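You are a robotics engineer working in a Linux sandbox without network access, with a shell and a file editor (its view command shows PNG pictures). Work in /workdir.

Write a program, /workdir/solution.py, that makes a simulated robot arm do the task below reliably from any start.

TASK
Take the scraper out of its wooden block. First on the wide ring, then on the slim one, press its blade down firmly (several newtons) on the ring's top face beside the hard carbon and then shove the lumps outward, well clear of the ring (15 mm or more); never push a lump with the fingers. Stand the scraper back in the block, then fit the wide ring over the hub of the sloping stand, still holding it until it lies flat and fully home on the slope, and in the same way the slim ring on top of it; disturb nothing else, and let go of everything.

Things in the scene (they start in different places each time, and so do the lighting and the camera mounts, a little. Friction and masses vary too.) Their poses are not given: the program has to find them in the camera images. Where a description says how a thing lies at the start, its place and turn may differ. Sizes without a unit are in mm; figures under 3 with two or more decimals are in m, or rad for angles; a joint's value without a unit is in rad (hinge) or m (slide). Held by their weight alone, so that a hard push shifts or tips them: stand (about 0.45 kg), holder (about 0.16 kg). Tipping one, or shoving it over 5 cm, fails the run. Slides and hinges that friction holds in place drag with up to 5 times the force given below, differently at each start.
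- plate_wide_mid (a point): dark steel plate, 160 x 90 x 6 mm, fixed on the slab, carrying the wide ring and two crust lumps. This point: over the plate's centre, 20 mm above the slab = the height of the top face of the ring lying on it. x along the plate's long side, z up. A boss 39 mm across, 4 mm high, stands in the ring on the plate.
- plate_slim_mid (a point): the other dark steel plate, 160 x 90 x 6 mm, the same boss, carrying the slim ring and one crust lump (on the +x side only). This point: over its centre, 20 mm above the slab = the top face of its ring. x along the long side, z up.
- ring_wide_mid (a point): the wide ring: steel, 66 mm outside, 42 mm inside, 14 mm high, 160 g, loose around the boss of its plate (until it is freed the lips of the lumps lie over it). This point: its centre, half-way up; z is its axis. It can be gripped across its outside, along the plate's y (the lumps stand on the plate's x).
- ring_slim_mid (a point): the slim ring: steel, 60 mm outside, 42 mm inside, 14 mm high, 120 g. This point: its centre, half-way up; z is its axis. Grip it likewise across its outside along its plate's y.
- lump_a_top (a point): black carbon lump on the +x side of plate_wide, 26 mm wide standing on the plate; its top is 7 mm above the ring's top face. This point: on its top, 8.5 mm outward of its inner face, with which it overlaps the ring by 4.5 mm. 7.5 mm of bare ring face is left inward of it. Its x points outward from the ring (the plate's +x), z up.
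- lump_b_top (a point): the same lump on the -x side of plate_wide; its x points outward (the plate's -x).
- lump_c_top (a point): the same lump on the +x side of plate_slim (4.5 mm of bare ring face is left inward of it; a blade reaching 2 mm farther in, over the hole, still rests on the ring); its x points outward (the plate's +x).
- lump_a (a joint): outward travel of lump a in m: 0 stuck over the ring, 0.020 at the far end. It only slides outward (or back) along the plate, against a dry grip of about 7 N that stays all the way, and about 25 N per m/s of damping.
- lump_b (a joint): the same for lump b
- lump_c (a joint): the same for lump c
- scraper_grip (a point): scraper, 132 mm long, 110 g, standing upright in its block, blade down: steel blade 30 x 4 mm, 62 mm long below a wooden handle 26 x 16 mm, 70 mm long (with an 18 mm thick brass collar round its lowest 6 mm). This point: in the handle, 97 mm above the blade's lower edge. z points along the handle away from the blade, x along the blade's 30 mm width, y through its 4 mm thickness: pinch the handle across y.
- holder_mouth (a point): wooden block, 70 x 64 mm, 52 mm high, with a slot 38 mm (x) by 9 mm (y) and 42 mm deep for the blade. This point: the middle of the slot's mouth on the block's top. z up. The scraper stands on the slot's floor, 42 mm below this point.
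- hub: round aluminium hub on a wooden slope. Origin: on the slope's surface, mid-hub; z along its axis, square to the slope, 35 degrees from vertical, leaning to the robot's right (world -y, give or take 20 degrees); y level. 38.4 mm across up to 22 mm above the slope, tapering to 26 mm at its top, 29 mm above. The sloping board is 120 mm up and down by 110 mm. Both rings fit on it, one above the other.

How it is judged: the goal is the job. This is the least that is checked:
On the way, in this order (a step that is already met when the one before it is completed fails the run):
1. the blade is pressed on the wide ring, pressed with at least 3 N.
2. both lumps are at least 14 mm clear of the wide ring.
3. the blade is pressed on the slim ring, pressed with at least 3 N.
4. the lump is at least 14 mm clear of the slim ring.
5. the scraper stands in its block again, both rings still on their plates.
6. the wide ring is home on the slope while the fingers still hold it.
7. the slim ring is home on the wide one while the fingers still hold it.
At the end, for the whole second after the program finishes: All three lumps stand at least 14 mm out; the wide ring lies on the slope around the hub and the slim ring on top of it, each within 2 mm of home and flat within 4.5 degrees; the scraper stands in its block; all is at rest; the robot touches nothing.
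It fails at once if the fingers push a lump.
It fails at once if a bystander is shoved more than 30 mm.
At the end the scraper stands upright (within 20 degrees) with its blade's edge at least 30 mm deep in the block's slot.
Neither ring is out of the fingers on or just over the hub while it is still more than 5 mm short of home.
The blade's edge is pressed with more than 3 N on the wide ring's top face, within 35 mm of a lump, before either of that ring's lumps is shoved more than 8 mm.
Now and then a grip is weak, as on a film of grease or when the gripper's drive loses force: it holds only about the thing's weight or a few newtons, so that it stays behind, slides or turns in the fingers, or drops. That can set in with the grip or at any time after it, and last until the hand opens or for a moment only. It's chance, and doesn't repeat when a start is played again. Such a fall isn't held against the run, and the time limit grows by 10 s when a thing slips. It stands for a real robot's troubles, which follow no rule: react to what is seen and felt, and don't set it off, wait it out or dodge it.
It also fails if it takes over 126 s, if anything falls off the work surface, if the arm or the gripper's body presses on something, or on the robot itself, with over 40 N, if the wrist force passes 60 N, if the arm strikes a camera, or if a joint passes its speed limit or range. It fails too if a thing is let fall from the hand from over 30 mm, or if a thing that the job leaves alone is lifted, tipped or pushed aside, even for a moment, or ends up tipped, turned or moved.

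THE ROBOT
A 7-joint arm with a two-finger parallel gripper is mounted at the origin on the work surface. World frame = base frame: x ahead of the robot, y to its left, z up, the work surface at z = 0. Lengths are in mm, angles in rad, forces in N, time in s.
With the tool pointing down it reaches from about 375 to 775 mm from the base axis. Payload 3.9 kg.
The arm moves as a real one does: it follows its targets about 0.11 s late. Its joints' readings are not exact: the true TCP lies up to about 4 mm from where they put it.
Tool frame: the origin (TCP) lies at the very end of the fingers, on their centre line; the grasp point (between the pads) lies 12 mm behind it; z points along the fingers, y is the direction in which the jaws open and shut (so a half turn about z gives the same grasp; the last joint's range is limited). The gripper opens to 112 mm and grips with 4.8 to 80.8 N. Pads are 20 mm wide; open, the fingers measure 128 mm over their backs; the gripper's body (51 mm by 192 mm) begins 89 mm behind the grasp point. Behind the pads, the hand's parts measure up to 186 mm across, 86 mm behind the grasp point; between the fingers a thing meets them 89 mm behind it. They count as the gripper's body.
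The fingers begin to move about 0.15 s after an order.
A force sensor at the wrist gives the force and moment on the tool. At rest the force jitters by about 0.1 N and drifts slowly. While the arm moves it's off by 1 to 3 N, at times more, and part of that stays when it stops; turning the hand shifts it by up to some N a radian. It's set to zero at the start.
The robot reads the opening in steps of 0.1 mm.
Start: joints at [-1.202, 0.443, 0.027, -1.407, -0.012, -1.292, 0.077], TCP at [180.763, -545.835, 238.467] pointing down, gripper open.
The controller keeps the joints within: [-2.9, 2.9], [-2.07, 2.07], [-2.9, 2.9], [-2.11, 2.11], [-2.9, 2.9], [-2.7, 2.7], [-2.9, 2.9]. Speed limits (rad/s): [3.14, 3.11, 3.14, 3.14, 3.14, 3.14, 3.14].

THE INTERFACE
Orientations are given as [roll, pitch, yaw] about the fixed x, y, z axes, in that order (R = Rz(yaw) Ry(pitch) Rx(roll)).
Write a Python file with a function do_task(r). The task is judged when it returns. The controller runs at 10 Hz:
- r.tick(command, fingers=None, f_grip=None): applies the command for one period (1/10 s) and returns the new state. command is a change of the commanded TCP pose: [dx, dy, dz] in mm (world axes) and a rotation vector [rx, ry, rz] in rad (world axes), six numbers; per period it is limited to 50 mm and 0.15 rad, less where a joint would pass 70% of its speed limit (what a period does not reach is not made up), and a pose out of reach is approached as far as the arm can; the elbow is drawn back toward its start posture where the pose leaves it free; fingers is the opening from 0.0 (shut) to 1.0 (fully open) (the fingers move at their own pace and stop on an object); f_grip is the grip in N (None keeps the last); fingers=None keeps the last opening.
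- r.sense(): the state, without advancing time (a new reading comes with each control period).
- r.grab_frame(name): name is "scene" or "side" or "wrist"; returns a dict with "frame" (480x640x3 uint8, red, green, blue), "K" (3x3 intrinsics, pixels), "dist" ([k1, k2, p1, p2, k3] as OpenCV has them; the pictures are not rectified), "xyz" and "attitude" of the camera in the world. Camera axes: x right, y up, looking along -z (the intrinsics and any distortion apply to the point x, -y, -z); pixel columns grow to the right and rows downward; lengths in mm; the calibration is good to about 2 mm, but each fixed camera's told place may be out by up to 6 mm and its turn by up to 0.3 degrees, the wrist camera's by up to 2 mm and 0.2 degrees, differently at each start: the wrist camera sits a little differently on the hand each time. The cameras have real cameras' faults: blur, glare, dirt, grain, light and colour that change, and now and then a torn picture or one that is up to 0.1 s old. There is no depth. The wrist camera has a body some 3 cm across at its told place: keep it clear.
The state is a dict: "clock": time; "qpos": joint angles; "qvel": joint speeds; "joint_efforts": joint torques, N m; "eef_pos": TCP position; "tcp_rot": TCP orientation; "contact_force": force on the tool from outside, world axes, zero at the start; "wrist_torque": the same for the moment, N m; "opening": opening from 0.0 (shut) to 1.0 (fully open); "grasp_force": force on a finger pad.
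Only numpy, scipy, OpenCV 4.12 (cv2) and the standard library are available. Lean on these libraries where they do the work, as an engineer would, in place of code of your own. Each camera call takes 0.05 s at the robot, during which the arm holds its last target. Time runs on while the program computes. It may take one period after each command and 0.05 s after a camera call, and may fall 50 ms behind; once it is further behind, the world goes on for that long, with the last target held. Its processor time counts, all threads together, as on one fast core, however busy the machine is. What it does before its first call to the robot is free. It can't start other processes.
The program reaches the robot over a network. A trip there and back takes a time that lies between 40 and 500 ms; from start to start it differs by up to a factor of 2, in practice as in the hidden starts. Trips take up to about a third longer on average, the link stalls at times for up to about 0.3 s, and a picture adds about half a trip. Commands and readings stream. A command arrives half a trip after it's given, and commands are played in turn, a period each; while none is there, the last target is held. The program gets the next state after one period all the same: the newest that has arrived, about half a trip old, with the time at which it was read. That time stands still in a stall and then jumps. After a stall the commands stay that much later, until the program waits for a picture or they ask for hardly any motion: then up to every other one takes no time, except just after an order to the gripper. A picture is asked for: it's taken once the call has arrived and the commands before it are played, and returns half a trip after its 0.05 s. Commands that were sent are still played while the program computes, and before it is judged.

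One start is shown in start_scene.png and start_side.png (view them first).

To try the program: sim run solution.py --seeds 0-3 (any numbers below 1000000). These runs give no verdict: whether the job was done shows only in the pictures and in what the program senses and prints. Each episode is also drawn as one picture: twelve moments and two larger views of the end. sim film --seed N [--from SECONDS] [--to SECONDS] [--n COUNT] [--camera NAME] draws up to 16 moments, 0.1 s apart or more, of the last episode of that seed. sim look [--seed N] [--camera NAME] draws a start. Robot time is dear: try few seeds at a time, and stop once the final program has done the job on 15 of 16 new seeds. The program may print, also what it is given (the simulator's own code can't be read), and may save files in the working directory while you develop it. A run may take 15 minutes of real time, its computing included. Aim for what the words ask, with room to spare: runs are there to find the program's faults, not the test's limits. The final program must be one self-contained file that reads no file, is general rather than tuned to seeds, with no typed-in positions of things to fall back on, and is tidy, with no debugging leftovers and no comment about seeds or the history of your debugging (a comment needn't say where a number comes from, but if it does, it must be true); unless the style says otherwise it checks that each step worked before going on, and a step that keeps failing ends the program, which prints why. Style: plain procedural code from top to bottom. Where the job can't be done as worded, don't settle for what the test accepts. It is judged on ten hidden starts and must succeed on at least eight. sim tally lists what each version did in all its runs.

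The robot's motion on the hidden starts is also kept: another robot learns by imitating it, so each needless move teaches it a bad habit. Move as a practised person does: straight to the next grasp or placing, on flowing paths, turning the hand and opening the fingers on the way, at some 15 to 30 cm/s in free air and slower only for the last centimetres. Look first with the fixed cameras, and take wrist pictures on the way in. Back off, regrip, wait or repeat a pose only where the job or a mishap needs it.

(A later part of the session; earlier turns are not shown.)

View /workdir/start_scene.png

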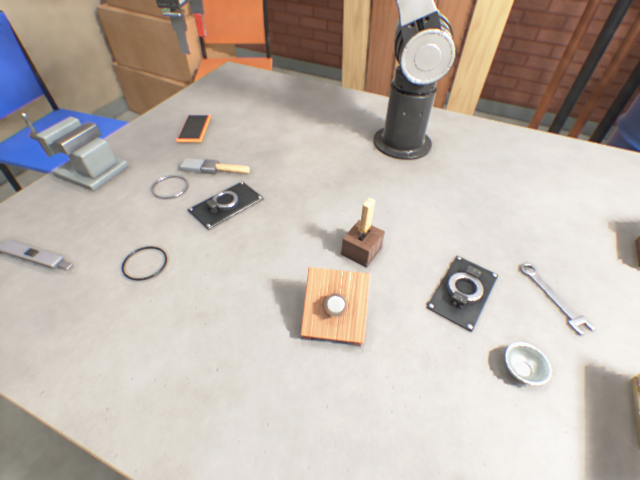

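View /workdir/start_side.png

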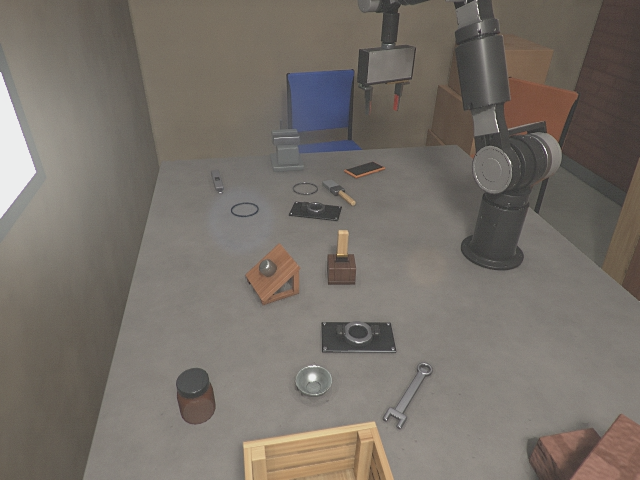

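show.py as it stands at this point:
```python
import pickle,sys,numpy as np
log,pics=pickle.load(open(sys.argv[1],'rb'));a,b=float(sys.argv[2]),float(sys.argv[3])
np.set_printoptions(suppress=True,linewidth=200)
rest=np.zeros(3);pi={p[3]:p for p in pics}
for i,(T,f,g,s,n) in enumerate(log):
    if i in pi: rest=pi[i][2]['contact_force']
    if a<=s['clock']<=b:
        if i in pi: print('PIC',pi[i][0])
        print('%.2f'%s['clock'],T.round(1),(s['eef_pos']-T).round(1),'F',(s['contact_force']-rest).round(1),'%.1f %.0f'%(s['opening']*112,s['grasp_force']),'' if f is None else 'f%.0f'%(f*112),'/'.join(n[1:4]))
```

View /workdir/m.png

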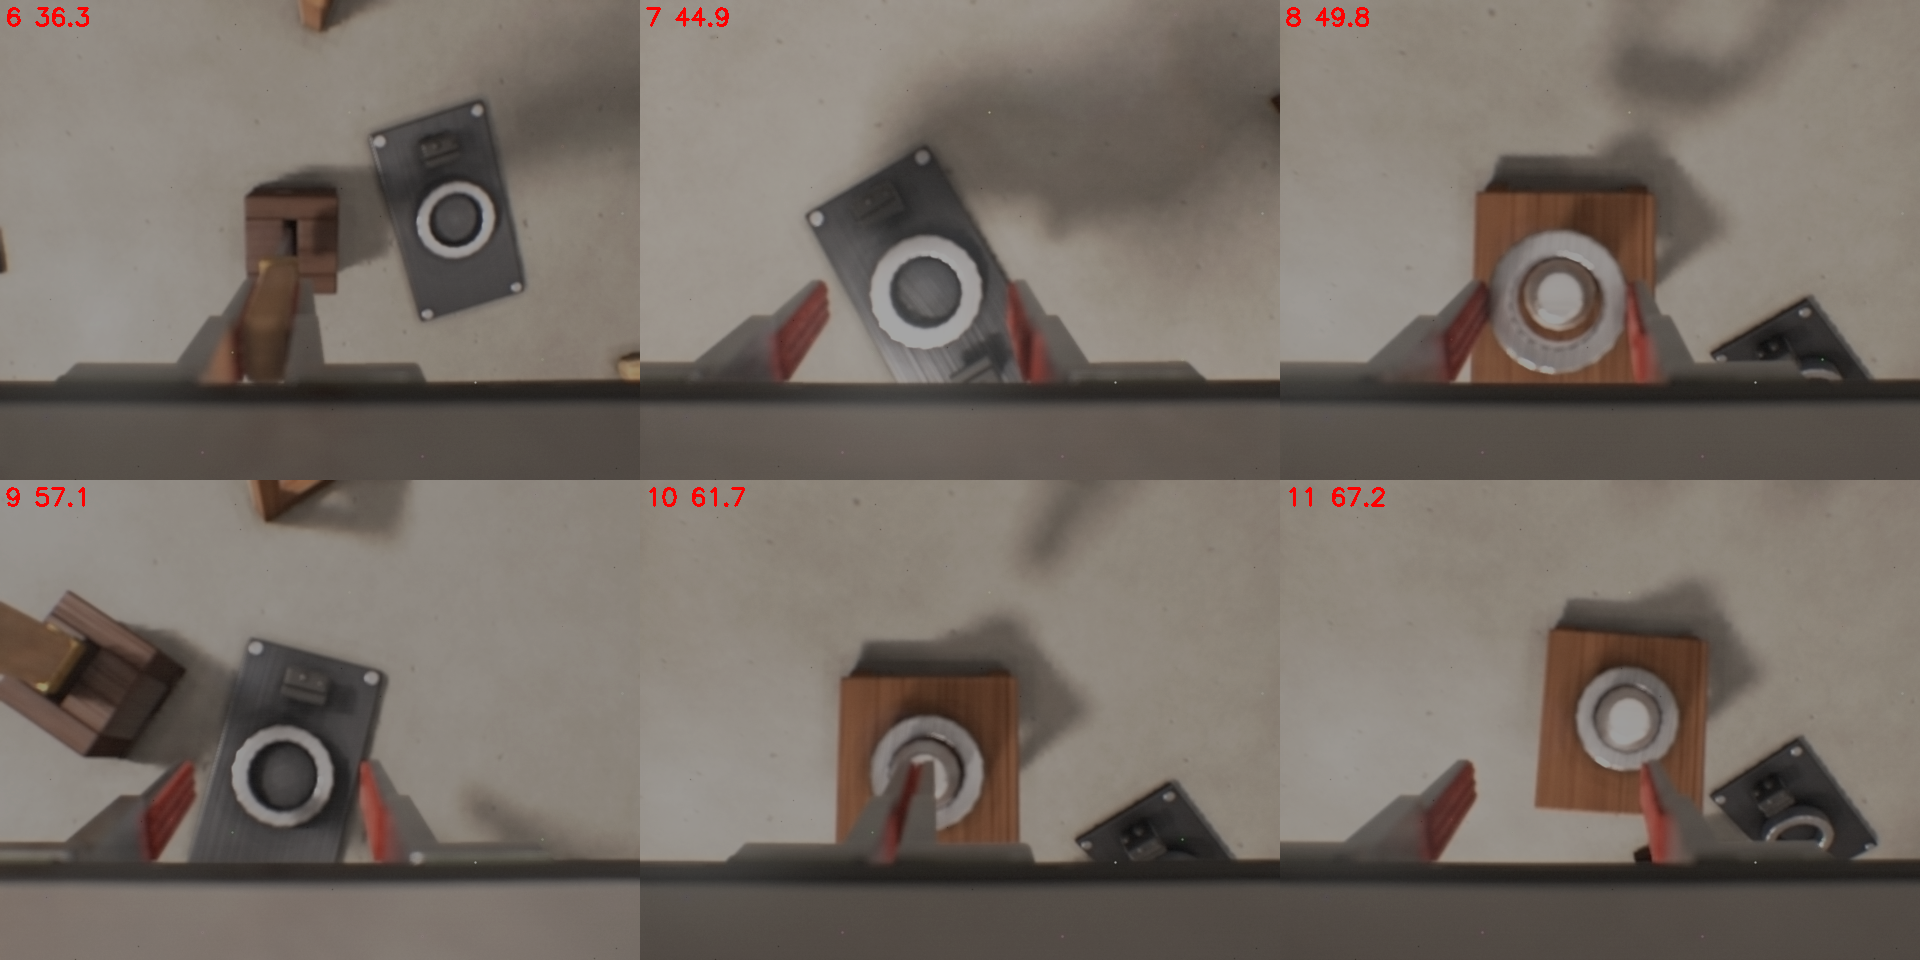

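```bash
cd /workdir; python3 - <<'E'
import pickle,glob,os,numpy as np
np.set_printoptions(suppress=True,linewidth=200)
log,pics=pickle.load(open(max(glob.glob('runs/*'),key=os.path.getmtime),'rb'))
for T,f,g,s,n in log:
    if np.abs(s['qvel']).max()>1.3: print(round(s['clock'],1),s['qvel'].round(1),s['qpos'].round(2),n[1:3])
E
python3 show.py $(ls -t runs/*|head -1) 10.5 26
```

```text
43.5 [ 0.8  0.1 -0.1 -0.2 -0.2  0.5  1.3] [ 0.44  0.3  -0.18 -1.96  0.01 -0.77  0.37] ['travel', 'fit_ring']
43.6 [ 0.8  0.2 -0.1 -0.2 -0.3  0.5  1.4] [ 0.49  0.31 -0.19 -1.97 -0.   -0.74  0.46] ['travel', 'fit_ring']
43.7 [ 0.9  0.3 -0.2 -0.1 -0.3  0.4  1.4] [ 0.57  0.33 -0.21 -1.98 -0.03 -0.69  0.6 ] ['travel', 'fit_ring']
43.8 [ 0.9  0.4 -0.3 -0.  -0.3  0.3  1.4] [ 0.68  0.37 -0.23 -1.98 -0.07 -0.64  0.77] ['travel', 'fit_ring']
43.9 [ 0.9  0.4 -0.3  0.1 -0.3  0.2  1.4] [ 0.77  0.4  -0.26 -1.98 -0.1  -0.62  0.9 ] ['travel', 'fit_ring']
43.9 [ 0.9  0.4 -0.3  0.1 -0.3  0.2  1.4] [ 0.77  0.4  -0.26 -1.98 -0.1  -0.62  0.9 ] ['travel', 'fit_ring']
49.0 [-0.5  0.7  0.4  1.4 -0.2 -1.1 -0.3] [ 0.03  0.85  0.07 -0.97  0.03 -1.51  0.39] ['travel', 'fit_ring']
49.0 [-0.4  0.7  0.4  1.3 -0.2 -0.9 -0.2] [-0.01  0.92  0.1  -0.85  0.01 -1.6   0.37] ['travel', 'fit_ring']
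55.6 [-0.  -0.7 -0.2 -1.5 -0.1  1.2 -0.9] [-0.08  0.84  0.17 -1.08 -0.08 -1.44  0.23] ['travel', 'fit_ring']
55.7 [-0.1 -0.8 -0.2 -1.5 -0.1  1.4 -1. ] [-0.09  0.77  0.15 -1.22 -0.08 -1.32  0.14] ['travel', 'fit_ring']
55.8 [-0.2 -0.7 -0.1 -1.4  0.   1.3 -1.2] [-0.1   0.68  0.14 -1.4  -0.09 -1.16  0.02] ['travel', 'fit_ring']
55.9 [-0.4 -0.7 -0.  -1.3  0.   1.3 -1.3] [-0.13  0.61  0.13 -1.54 -0.09 -1.02 -0.1 ] ['travel', 'fit_ring']
56.0 [-0.5 -0.6  0.  -1.2  0.2  1.2 -1.5] [-0.17  0.55  0.13 -1.65 -0.07 -0.91 -0.23] ['travel', 'fit_ring']
56.1 [-0.8 -0.5  0.3 -1.   0.5  1.  -1.8] [-0.24  0.49  0.15 -1.77 -0.04 -0.79 -0.41] ['travel', 'fit_ring']
56.2 [-1.  -0.4  0.4 -0.9  0.6  0.9 -2. ] [-0.3   0.46  0.17 -1.84  0.   -0.73 -0.54] ['travel', 'fit_ring']
56.3 [-1.3 -0.3  0.6 -0.6  0.8  0.4 -2.2] [-0.46  0.41  0.24 -1.94  0.1  -0.64 -0.82] ['travel', 'fit_ring']
56.4 [-1.1 -0.1  0.5 -0.4  0.7  0.1 -1.9] [-0.59  0.39  0.3  -1.99  0.19 -0.61 -1.05] ['travel', 'fit_ring']
60.1 [ 0.8 -0.  -0.3  0.3 -0.6 -0.2  1.6] [-0.5   0.34  0.12 -1.91  0.33 -0.75 -1.21] ['travel', 'fit_ring']
60.2 [ 1.   0.1 -0.4  0.4 -0.8 -0.2  2. ] [-0.43  0.34  0.1  -1.88  0.27 -0.76 -1.07] ['travel', 'fit_ring']
60.3 [ 1.   0.4 -0.3  0.7 -0.8 -0.4  2.1] [-0.3   0.37  0.06 -1.81  0.18 -0.79 -0.81] ['travel', 'fit_ring']
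60.4 [ 0.9  0.6 -0.3  0.9 -0.6 -0.7  2. ] [-0.2   0.42  0.02 -1.73  0.11 -0.85 -0.61] ['travel', 'fit_ring']
60.5 [ 0.6  0.7 -0.2  1.1 -0.4 -0.9  1.7] [-0.12  0.49 -0.   -1.62  0.06 -0.94 -0.41] ['travel', 'fit_ring']
60.6 [ 0.4  0.7 -0.   1.3 -0.2 -1.1  1.5] [-0.07  0.56 -0.01 -1.5   0.03 -1.04 -0.25] ['travel', 'fit_ring']
60.7 [ 0.2  0.8 -0.   1.4 -0.1 -1.2  1.3] [-0.04  0.64 -0.01 -1.37  0.01 -1.16 -0.12] ['travel', 'fit_ring']
60.8 [ 0.1  0.9  0.1  1.6 -0.  -1.3  1.2] [-0.03  0.71 -0.01 -1.24  0.01 -1.26 -0.01] ['travel', 'fit_ring']
60.9 [ 0.   0.9  0.2  1.7  0.  -1.3  1.1] [-0.02  0.8   0.01 -1.08  0.01 -1.4   0.1 ] ['travel', 'fit_ring']
61.0 [ 0.   0.8  0.3  1.4  0.  -1.   0.8] [-0.02  0.89  0.04 -0.91  0.01 -1.53  0.21] ['travel', 'fit_ring']
PIC wrist
10.93 [466.8 259.1 127. ] [-0.2 -0.4  0.9] F [ 0.2  0.  -0. ] 15.7 80  glide/scrape/do_task
11.03 [468.5 258.8 125. ] [-2.  -0.2  3. ] F [ 0.2 -0.   0.1] 15.7 80  glide/scrape/do_task
11.13 [473.1 258.2 119.7] [-6.6  0.4  8.2] F [ 0.3 -0.1 -0. ] 15.7 80  glide/scrape/do_task
11.23 [478.  257.5 113.8] [-11.6   1.2  14.1] F [0.2 0.4 0. ] 15.7 80  glide/scrape/do_task
11.32 [480.3 257.2 106.2] [-14.1   0.7  21.4] F [-1.1 -0.7 -0.3] 15.7 80  glide/scrape/do_task
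11.43 [480.6 257.2 100.2] [-10.1   2.3  26.9] F [ 0.9 -0.4 -0.1] 15.7 80  glide/scrape/do_task
11.51 [480.6 257.2  99.9] [-7.8  3.4 24.1] F [ 0.1  0.2 -0.9] 15.7 80  glide/scrape/do_task
11.62 [480.6 257.2  99.9] [-3.1  2.5 18. ] F [ 0.1 -0.4  0.6] 15.7 80  feel/press_blade/scrape
11.73 [480.6 257.2  99.9] [-0.1  1.9 10.9] F [ 1.1 -0.7 -0.1] 15.7 80  feel/press_blade/scrape
11.83 [480.6 257.2  99.9] [0.4 1.3 4.1] F [ 0.1 -0.3 -1.1] 15.7 80  feel/press_blade/scrape
11.94 [480.6 257.2  99.4] [0.4 0.2 1.4] F [ 0.8  0.1 -0.7] 15.7 80  feel/press_blade/scrape
12.03 [480.6 257.2  98.9] [ 0.7 -0.8  1.8] F [ 0.4 -0.3 -0.7] 15.7 80  feel/press_blade/scrape
12.14 [480.6 257.2  98.4] [-0.2 -1.3  1.9] F [ 0.6 -0.1 -0.5] 15.7 80  feel/press_blade/scrape
12.23 [480.6 257.2  97.9] [-1.1 -1.6  1.9] F [ 0.4  0.1 -0.2] 15.7 80  feel/press_blade/scrape
12.32 [480.6 257.2  97.4] [-1.7 -1.9  1.7] F [ 0.1  0.1 -0.5] 15.7 80  feel/press_blade/scrape
12.42 [480.6 257.2  96.9] [-1.1 -1.3  2.1] F [ 0.   0.4 -0.4] 15.7 80  feel/press_blade/scrape
12.53 [480.6 257.2  96.4] [-0.5 -0.9  2.3] F [ 0.4  0.4 -0.2] 15.7 80  feel/press_blade/scrape
12.64 [480.6 257.2  95.9] [-0.3 -0.7  2.4] F [ 0.3  0.1 -0.3] 15.7 80  feel/press_blade/scrape
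12.73 [480.6 257.2  95.4] [-0.1 -0.6  2.6] F [ 0.3 -0.  -0.4] 15.7 80  feel/press_blade/scrape
12.82 [480.6 257.2  94.9] [-0.1 -0.5  2.7] F [ 0.5  0.1 -0.4] 15.7 80  feel/press_blade/scrape
12.93 [480.6 257.2  94.4] [-0.  -0.4  2.7] F [ 0.4 -0.1 -0.4] 15.7 80  feel/press_blade/scrape
13.04 [480.6 257.2  93.9] [ 0.  -0.4  2.7] F [ 0.5 -0.1 -0.2] 15.7 80  feel/press_blade/scrape
13.13 [480.6 257.2  93.4] [ 0.  -0.4  2.7] F [ 0.4 -0.  -0.1] 15.7 80  feel/press_blade/scrape
13.23 [480.6 257.2  92.9] [ 0.  -0.4  2.7] F [ 0.5 -0.  -0.4] 15.7 80  feel/press_blade/scrape
13.32 [480.6 257.2  92.4] [-0.  -0.4  2.8] F [ 0.5 -0.3 -0.4] 15.7 80  feel/press_blade/scrape
13.42 [480.6 257.2  91.9] [ 0.  -0.4  2.8] F [ 0.3  0.  -0.3] 15.7 80  feel/press_blade/scrape
13.54 [480.6 257.2  91.4] [ 0.3 -0.3  3. ] F [-0.7 -0.2  4.5] 15.7 80  feel/press_blade/scrape
13.63 [480.6 257.2  91.4] [ 0.6 -0.2  3. ] F [-1.2 -0.5  8.5] 15.7 80  press_blade/scrape/do_task
13.72 [480.6 257.2  91.4] [ 0.8 -0.1  2.9] F [-1.8 -0.7 11.4] 15.7 80  press_blade/scrape/do_task
13.82 [480.6 257.2  95.5] [ 1.1 -0.1 -1.2] F [-2.  -1.  14.4] 15.7 80  shove/scrape/do_task
13.93 [482.6 257.3  95.5] [-0.5 -0.1 -1.3] F [-2.6 -0.9 17.5] 15.7 80  shove/scrape/do_task
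14.03 [484.6 257.5  95.5] [-2.5 -0.3 -1.3] F [-2.7 -0.9 17.4] 15.7 80  shove/scrape/do_task
14.13 [486.6 257.7  95.5] [-4.5 -0.4 -1.2] F [-1.3 -0.8 10.5] 15.7 80  shove/scrape/do_task
14.22 [488.6 257.9  95.5] [-6.3 -0.1 -0.9] F [ 0.  -0.2 -0.7] 15.7 80  shove/scrape/do_task
14.33 [490.6 258.1  95.5] [-7.3 -0.1  0.6] F [ 0.1 -0.  -0.1] 15.7 80  shove/scrape/do_task
14.43 [492.6 258.3  95.4] [-7.8 -0.5  0.8] F [-1.1 -0.  -0.5] 15.7 80  shove/scrape/do_task
14.53 [494.6 258.4  95.3] [-9.3 -1.1  0.4] F [-3.4 -0.1  0.3] 15.7 80  shove/scrape/do_task
14.62 [496.6 258.6  95.3] [-10.8  -1.5  -0.1] F [-6.9 -0.4  0.6] 15.7 80  shove/scrape/do_task
14.73 [498.6 258.8  95.3] [-12.3  -1.9  -0.7] F [-10.5  -0.5   2.2] 15.7 80  shove/scrape/do_task
14.83 [500.6 259.   95.5] [-13.5  -2.   -1. ] F [-13.5  -0.7   6.1] 15.7 80  shove/scrape/do_task
14.90 [502.5 259.2  95.7] [-14.3  -2.   -1.2] F [-13.4  -1.1   6.7] 15.7 80  shove/scrape/do_task
15.03 [504.5 259.3  96. ] [-13.8  -1.9  -1.5] F [-13.2  -1.4   7. ] 15.7 80  shove/scrape/do_task
15.12 [505.8 259.5  96.3] [-13.4  -1.8  -1.8] F [-13.2  -1.4   6.1] 15.7 80  shove/scrape/do_task
15.22 [506.8 259.6  96.5] [-12.7  -1.6  -2.2] F [-12.   -1.6   1.6] 15.7 80  shove/scrape/do_task
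15.34 [507.6 259.6  96.7] [-11.9  -1.4  -2.7] F [-12.3  -2.2   0.4] 15.7 80  shove/scrape/do_task
15.43 [508.4 259.7  96.9] [-11.2  -1.3  -2.9] F [-11.8  -2.6  -0.6] 15.7 80  shove/scrape/do_task
15.54 [509.2 259.8  97.2] [-10.6  -1.2  -3.1] F [-12.   -2.6  -1.9] 15.7 80  shove/scrape/do_task
15.63 [510.  259.8  97.4] [-10.6  -1.2  -3.3] F [-11.6  -2.2  -3.2] 15.7 80  shove/scrape/do_task
15.73 [510.8 259.9  97.6] [-10.6  -1.2  -3.4] F [-11.5  -1.5  -2.8] 15.7 80  shove/scrape/do_task
15.83 [511.6 260.   97.8] [-10.4  -1.2  -3.3] F [-11.7  -1.   -3. ] 15.7 80  shove/scrape/do_task
15.93 [512.4 260.1  98. ] [-10.3  -1.2  -3.3] F [-11.9  -0.8  -3.2] 15.7 80  shove/scrape/do_task
16.04 [513.2 260.1  98.1] [-10.1  -1.3  -3.1] F [-11.8  -1.   -2.2] 15.7 80  shove/scrape/do_task
16.14 [514.  260.2  98.2] [-9.9 -1.4 -2.9] F [-11.9  -0.6  -2.1] 15.7 80  shove/scrape/do_task
16.23 [514.8 260.3  98.2] [-9.9 -1.5 -2.7] F [-11.9  -0.6  -2.3] 15.7 80  shove/scrape/do_task
16.34 [515.6 260.4  98.2] [-9.7 -1.5 -2.5] F [-12.   -0.8  -1.8] 15.7 80  shove/scrape/do_task
16.40 [516.4 260.4  98.2] [-10.   -1.5  -2.4] F [-12.4  -0.7  -1.9] 15.7 80  shove/scrape/do_task
16.52 [517.2 260.5  98.1] [-10.5  -1.6  -2.3] F [-14.2  -0.1  -0.1] 15.7 80  shove/scrape/do_task
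16.63 [518.  260.6  98.1] [-11.   -1.6  -2.2] F [-16.1  -0.1   1.7] 15.7 80  shove/scrape/do_task
16.73 [518.8 260.6  98.1] [-11.7  -1.8  -2.3] F [-17.3   0.1   1.6] 15.7 80  shove/scrape/do_task
16.83 [519.6 260.7  98. ] [-12.3  -2.   -2.5] F [-18.4  -0.2   1.8] 15.7 80  shove/scrape/do_task
16.93 [519.  260.6  98.4] [-11.5  -2.   -3.1] F [-19.2  -0.6   2.1] 15.7 80  glide/scrape/do_task
17.03 [514.2 260.  100.9] [-6.6 -1.4 -5.9] F [-20.6  -0.8   2.4] 15.7 80  glide/scrape/do_task
17.13 [506.  258.9 105.1] [  1.8  -0.3 -10.4] F [-21.3  -0.7   1.9] 15.7 80  glide/scrape/do_task
17.21 [501.7 258.3 107.3] [  6.2   0.2 -12.9] F [-21.7  -0.9   1. ] 15.7 80  glide/scrape/do_task
17.32 [500.1 258.1 107.5] [  7.8   0.3 -13.1] F [-20.9  -1.1  -0.6] 15.7 80  glide/scrape/do_task
17.43 [496.3 257.8 107.4] [ 11.1   0.6 -12.8] F [-10.7  -0.8  -4.1] 15.7 80  glide/scrape/do_task
17.53 [488.9 257.3 107.2] [17.3  1.4 -8.6] F [-1.8  0.1 -2.1] 15.7 80  glide/scrape/do_task
17.61 [478.9 256.5 107. ] [26.1  2.5 -4.2] F [ 0.7  0.7 -0.6] 15.7 80  glide/scrape/do_task
17.70 [468.2 255.7 106.8] [34.6  2.8 -0.6] F [-0.5 -0.1 -0.2] 15.7 80  glide/scrape/do_task
17.82 [458.6 255.  106.6] [41.5  3.3  1.1] F [ 1.3  0.  -0.1] 15.7 80  glide/scrape/do_task
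17.93 [451.8 254.5 106.4] [39.2  1.9  0.7] F [0.6 0.3 0.5] 15.7 80  glide/scrape/do_task
18.03 [448.6 254.2 104.7] [30.8  1.2  1.2] F [-0.5 -0.1 -0.5] 15.7 80  glide/scrape/do_task
18.12 [447.9 254.2  98.1] [22.   0.7  7.9] F [-0.  -0.1 -0.5] 15.7 80  glide/scrape/do_task
18.22 [447.8 254.2  97.3] [13.3  0.1  9.3] F [-0.6 -1.1 -0.1] 15.7 80  glide/scrape/do_task
18.33 [447.8 254.2  97.3] [ 5.2 -0.  10.4] F [ 0.2 -0.3  0.9] 15.7 80  feel/press_blade/scrape
18.40 [447.8 254.2  97.3] [ 2.8  0.1 10.8] F [0.2 0.1 0.5] 15.7 80  feel/press_blade/scrape
18.52 [447.8 254.2  97.3] [1.1 0.1 8.1] F [ 0.  -0.   0.5] 15.7 80  feel/press_blade/scrape
18.63 [447.8 254.2  97.3] [1.3 0.4 3.7] F [ 0.1  0.3 -0.4] 15.7 80  feel/press_blade/scrape
18.72 [447.8 254.2  96.8] [1.2 0.5 2.9] F [0.3 0.1 0.2] 15.7 80  feel/press_blade/scrape
18.82 [447.8 254.2  96.3] [0.6 0.3 2.6] F [0.  0.4 0.2] 15.7 80  feel/press_blade/scrape
18.93 [447.8 254.2  95.8] [0.3 0.3 2.7] F [ 0.3 -0.1  0.3] 15.7 80  feel/press_blade/scrape
19.03 [447.8 254.2  95.3] [0.1 0.3 2.9] F [ 0.2 -0.2  0.2] 15.7 80  feel/press_blade/scrape
19.12 [447.8 254.2  94.8] [0.  0.4 2.9] F [ 0.2 -0.3  0.4] 15.7 80  feel/press_blade/scrape
19.23 [447.8 254.2  94.3] [0.  0.2 2.8] F [-0.   0.3  0.4] 15.7 80  feel/press_blade/scrape
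19.32 [447.8 254.2  93.8] [ 0.3 -0.6  2.8] F [ 0.1 -0.2  0.1] 15.7 80  feel/press_blade/scrape
19.43 [447.8 254.2  93.3] [ 0.7 -1.3  2.7] F [0.  0.  0.2] 15.7 80  feel/press_blade/scrape
19.52 [447.8 254.2  92.8] [ 0.8 -1.5  2.8] F [ 0.3 -0.3  0.2] 15.7 80  feel/press_blade/scrape
19.62 [447.8 254.2  92.3] [ 0.5 -1.   2.9] F [0.4 0.2 0.3] 15.7 80  feel/press_blade/scrape
19.73 [447.8 254.2  91.8] [ 0.3 -0.7  3. ] F [ 0.3 -0.5  5.6] 15.7 80  feel/press_blade/scrape
19.83 [447.8 254.2  91.8] [ 0.4 -0.7  2.9] F [-0.3 -0.8  9.2] 15.7 80  press_blade/scrape/do_task
19.93 [447.8 254.2  95.9] [ 0.4 -0.7 -1.3] F [-0.8 -0.7 13.2] 15.7 80  shove/scrape/do_task
20.03 [445.8 254.   95.9] [ 2.4 -0.5 -1.3] F [-0.9 -1.4 17.5] 15.7 80  shove/scrape/do_task
20.13 [443.9 253.8  95.9] [ 4.5 -0.3 -1.3] F [-1.6 -1.1 21. ] 15.7 80  shove/scrape/do_task
20.23 [441.9 253.6  95.9] [ 6.5 -0.2 -1.3] F [-1.5 -1.1 20.5] 15.7 80  shove/scrape/do_task
20.33 [439.9 253.4  95.9] [ 8.4  0.  -1.3] F [-1.1 -1.  19.6] 15.7 80  shove/scrape/do_task
20.44 [437.9 253.3  95.9] [10.2  0.2 -1.3] F [ 1.3 -1.3 20.5] 15.7 80  shove/scrape/do_task
20.53 [435.9 253.1  96.3] [11.1  0.2 -1.7] F [ 3.5  0.1 20. ] 15.7 80  shove/scrape/do_task
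20.63 [433.9 252.9  96.7] [11.2  0.4 -2.1] F [ 3.7 -0.3 19.9] 15.7 80  shove/scrape/do_task
20.73 [431.9 252.7  97.1] [12.3  0.6 -2.5] F [ 6.5 -0.2 17.2] 15.7 80  shove/scrape/do_task
20.83 [429.9 252.5  97.5] [13.7  0.7 -2.8] F [ 9.5 -0.2 15. ] 15.7 80  shove/scrape/do_task
20.93 [427.9 252.3  97.9] [15.1  0.9 -3.1] F [13.  -0.4  8.7] 15.7 80  shove/scrape/do_task
21.03 [425.9 252.2  98.2] [16.   0.8 -3.4] F [13.8  0.8  4.9] 15.7 80  shove/scrape/do_task
21.12 [423.9 252.   98.5] [15.8  0.9 -3.6] F [13.9  0.7  2.9] 15.7 80  shove/scrape/do_task
21.23 [422.1 251.8  98.7] [15.   0.8 -3.8] F [13.9  0.6  0.1] 15.7 80  shove/scrape/do_task
21.32 [421.  251.7  98.8] [13.7  0.7 -3.9] F [12.9  0.8 -2. ] 15.7 80  shove/scrape/do_task
21.43 [420.2 251.6  99. ] [12.2  0.5 -4. ] F [13.   1.1 -2.4] 15.7 80  shove/scrape/do_task
21.53 [419.5 251.6  99.1] [10.8  0.4 -3.8] F [12.4  1.2 -2.3] 15.7 80  shove/scrape/do_task
21.63 [418.7 251.5  99.2] [ 9.8  0.4 -3.6] F [12.7  0.9 -1.8] 15.7 80  shove/scrape/do_task
21.73 [417.9 251.4  99.3] [ 9.3  0.4 -3.4] F [12.6  0.9 -1.3] 15.7 80  shove/scrape/do_task
21.81 [417.1 251.4  99.3] [ 9.3  0.4 -3.3] F [12.6  1.1 -1.5] 15.7 80  shove/scrape/do_task
21.93 [416.3 251.3  99.3] [ 9.1  0.4 -3.1] F [12.5  1.  -0.7] 15.7 80  shove/scrape/do_task
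22.04 [415.5 251.2  99.2] [ 9.   0.4 -3. ] F [12.4  1.  -1.2] 15.7 80  shove/scrape/do_task
22.10 [414.7 251.1  99.2] [ 9.3  0.4 -2.9] F [12.5  0.9 -1.5] 15.7 80  shove/scrape/do_task
22.23 [413.9 251.1  99.1] [ 9.3  0.4 -2.8] F [13.3  0.8 -1.8] 15.7 80  shove/scrape/do_task
22.32 [413.1 251.   99.1] [ 9.9  0.5 -2.6] F [14.4  1.  -1.9] 15.7 80  shove/scrape/do_task
22.44 [412.3 250.9  99. ] [10.6  0.5 -2.4] F [15.6  1.1 -1.7] 15.7 80  shove/scrape/do_task
22.53 [411.5 250.8  98.9] [11.2  0.6 -2.2] F [16.7  1.  -2.1] 15.7 80  shove/scrape/do_task
22.62 [410.7 250.8  98.8] [11.8  0.7 -2. ] F [17.5  0.8 -2.1] 15.7 80  shove/scrape/do_task
22.73 [409.9 250.7  98.7] [12.5  0.7 -1.9] F [18.8  0.9 -3. ] 15.7 80  shove/scrape/do_task
22.83 [410.7 250.8  98.7] [11.5  0.7 -1.8] F [20.2  1.  -3.1] 15.7 80  glide/scrape/do_task
22.92 [416.8 251.2  99.1] [ 5.3  0.3 -2.2] F [21.   0.9 -3. ] 15.7 81  glide/scrape/do_task
23.02 [425.3 251.8  99.6] [-3.4 -0.4 -2.7] F [22.1  0.7 -3.4] 15.7 81  glide/scrape/do_task
23.14 [428.3 252.   99.8] [-6.5 -0.6 -2.8] F [22.9  0.8 -3.5] 15.7 81  glide/scrape/do_task
23.23 [428.3 252.   99.8] [-6.6 -0.6 -2.8] F [23.1  0.7 -2.5] 15.7 81  glide/scrape/do_task
23.33 [428.3 252.  100.4] [-6.2  0.3 -2.4] F [13.4  0.4 -1.6] 15.7 80  travel/scrape/do_task
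23.43 [428.3 252.  106.7] [-4.4  0.3 -7.6] F [3.3 1.1 1. ] 15.7 80  travel/scrape/do_task
23.53 [428.3 252.  121.8] [ -3.1  -1.3 -23.1] F [ 0.4 -0.1 -0.1] 15.7 80  travel/scrape/do_task
23.63 [428.4 251.2 136.2] [ -2.   -0.3 -37.3] F [ 0.5 -0.   0. ] 15.7 80  travel/scrape/do_task
23.72 [429.1 246.3 141.7] [ -2.1   5.1 -42.1] F [ 0.  -0.   0.4] 15.7 80  travel/scrape/do_task
23.81 [430.7 233.3 142.1] [ -4.2  17.7 -41.1] F [ 0.7  0.1 -0.9] 15.7 80  travel/scrape/do_task
23.93 [433.4 212.2 142.1] [ -7.3  38.7 -28.9] F [ 0.9 -0.4 -0.5] 15.7 80  travel/scrape/do_task
24.03 [436.7 186.4 142.1] [ -9.6  65.  -13.5] F [-0.6  0.7  0.7] 15.7 80  travel/scrape/do_task
24.06 [440.1 159.7 142.1] [-12.8  91.6 -10.3] F [-0.1  0.8  0.5] 15.7 80  travel/scrape/do_task
24.06 [443.5 132.9 142.1] [-16.2 118.3 -10.3] F [-0.1  0.8  0.5] 15.7 80  travel/scrape/do_task
24.33 [446.9 106.2 142.1] [-15.4 117.7   1.4] F [-0.  -2.2  0.8] 15.7 80  travel/scrape/do_task
24.43 [450.4  79.4 142.1] [-17.1 134.8   1.7] F [ 0.6 -1.7  0.9] 15.7 80  travel/scrape/do_task
24.52 [453.8  52.7 142.1] [-20.1 160.2   1.2] F [-0.2  1.9  0.8] 15.7 80  travel/scrape/do_task
24.62 [457.2  25.9 142.1] [-21.9 170.2   0.2] F [0.6 1.5 0.7] 15.7 80  travel/scrape/do_task
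24.71 [460.6  -0.8 142.1] [-22.3 174.6   0.4] F [-0.3 -0.5  0. ] 15.7 80  travel/scrape/do_task
24.82 [464.  -27.6 142.1] [-21.2 169.5   0.8] F [ 0.6 -0.1 -1.3] 15.7 80  travel/scrape/do_task
24.93 [467.4 -54.3 142.1] [-20.8 167.2   0.9] F [ 0.9  0.3 -0.2] 15.7 80  travel/scrape/do_task
25.03 [470.8 -81.1 142.1] [-20.7 167.2   0.9] F [ 1.7 -0.5 -1.4] 15.7 80  travel/scrape/do_task
25.14 [ 474.2 -107.2  142.1] [-20.2 164.4   0.9] F [ 1.  -1.3  0.6] 15.7 80  travel/scrape/do_task
25.24 [ 477.1 -129.6  142.1] [-19.5 160.    0.9] F [ 2.7 -2.4  0.3] 15.7 80  travel/scrape/do_task
25.33 [ 478.9 -144.3  141.7] [-18.8 150.    1.7] F [ 1.  -1.2 -0. ] 15.7 80  travel/scrape/do_task
25.43 [ 479.7 -150.7  134.1] [-18.3 129.1   9.8] F [ 0.9 -0.2 -0.7] 15.7 80  travel/scrape/do_task
25.53 [ 479.9 -151.9  127.4] [-14.8 103.2  18. ] F [ 2.8 -1.6 -0.5] 15.7 80  travel/scrape/do_task
25.62 [ 479.9 -151.9  127.1] [-11.5  78.2  18.6] F [ 1.8 -1.7  0.1] 15.7 80  travel/scrape/do_task
25.73 [ 479.9 -151.9  127.1] [-8.  51.7 18.6] F [ 1.2 -0.8  0.1] 15.7 80  hold/wrist_view/look
25.82 [ 479.9 -151.9  127.1] [-4.9 27.  18.7] F [ 2.5 -2.   0.2] 15.7 80  hold/wrist_view/look
```

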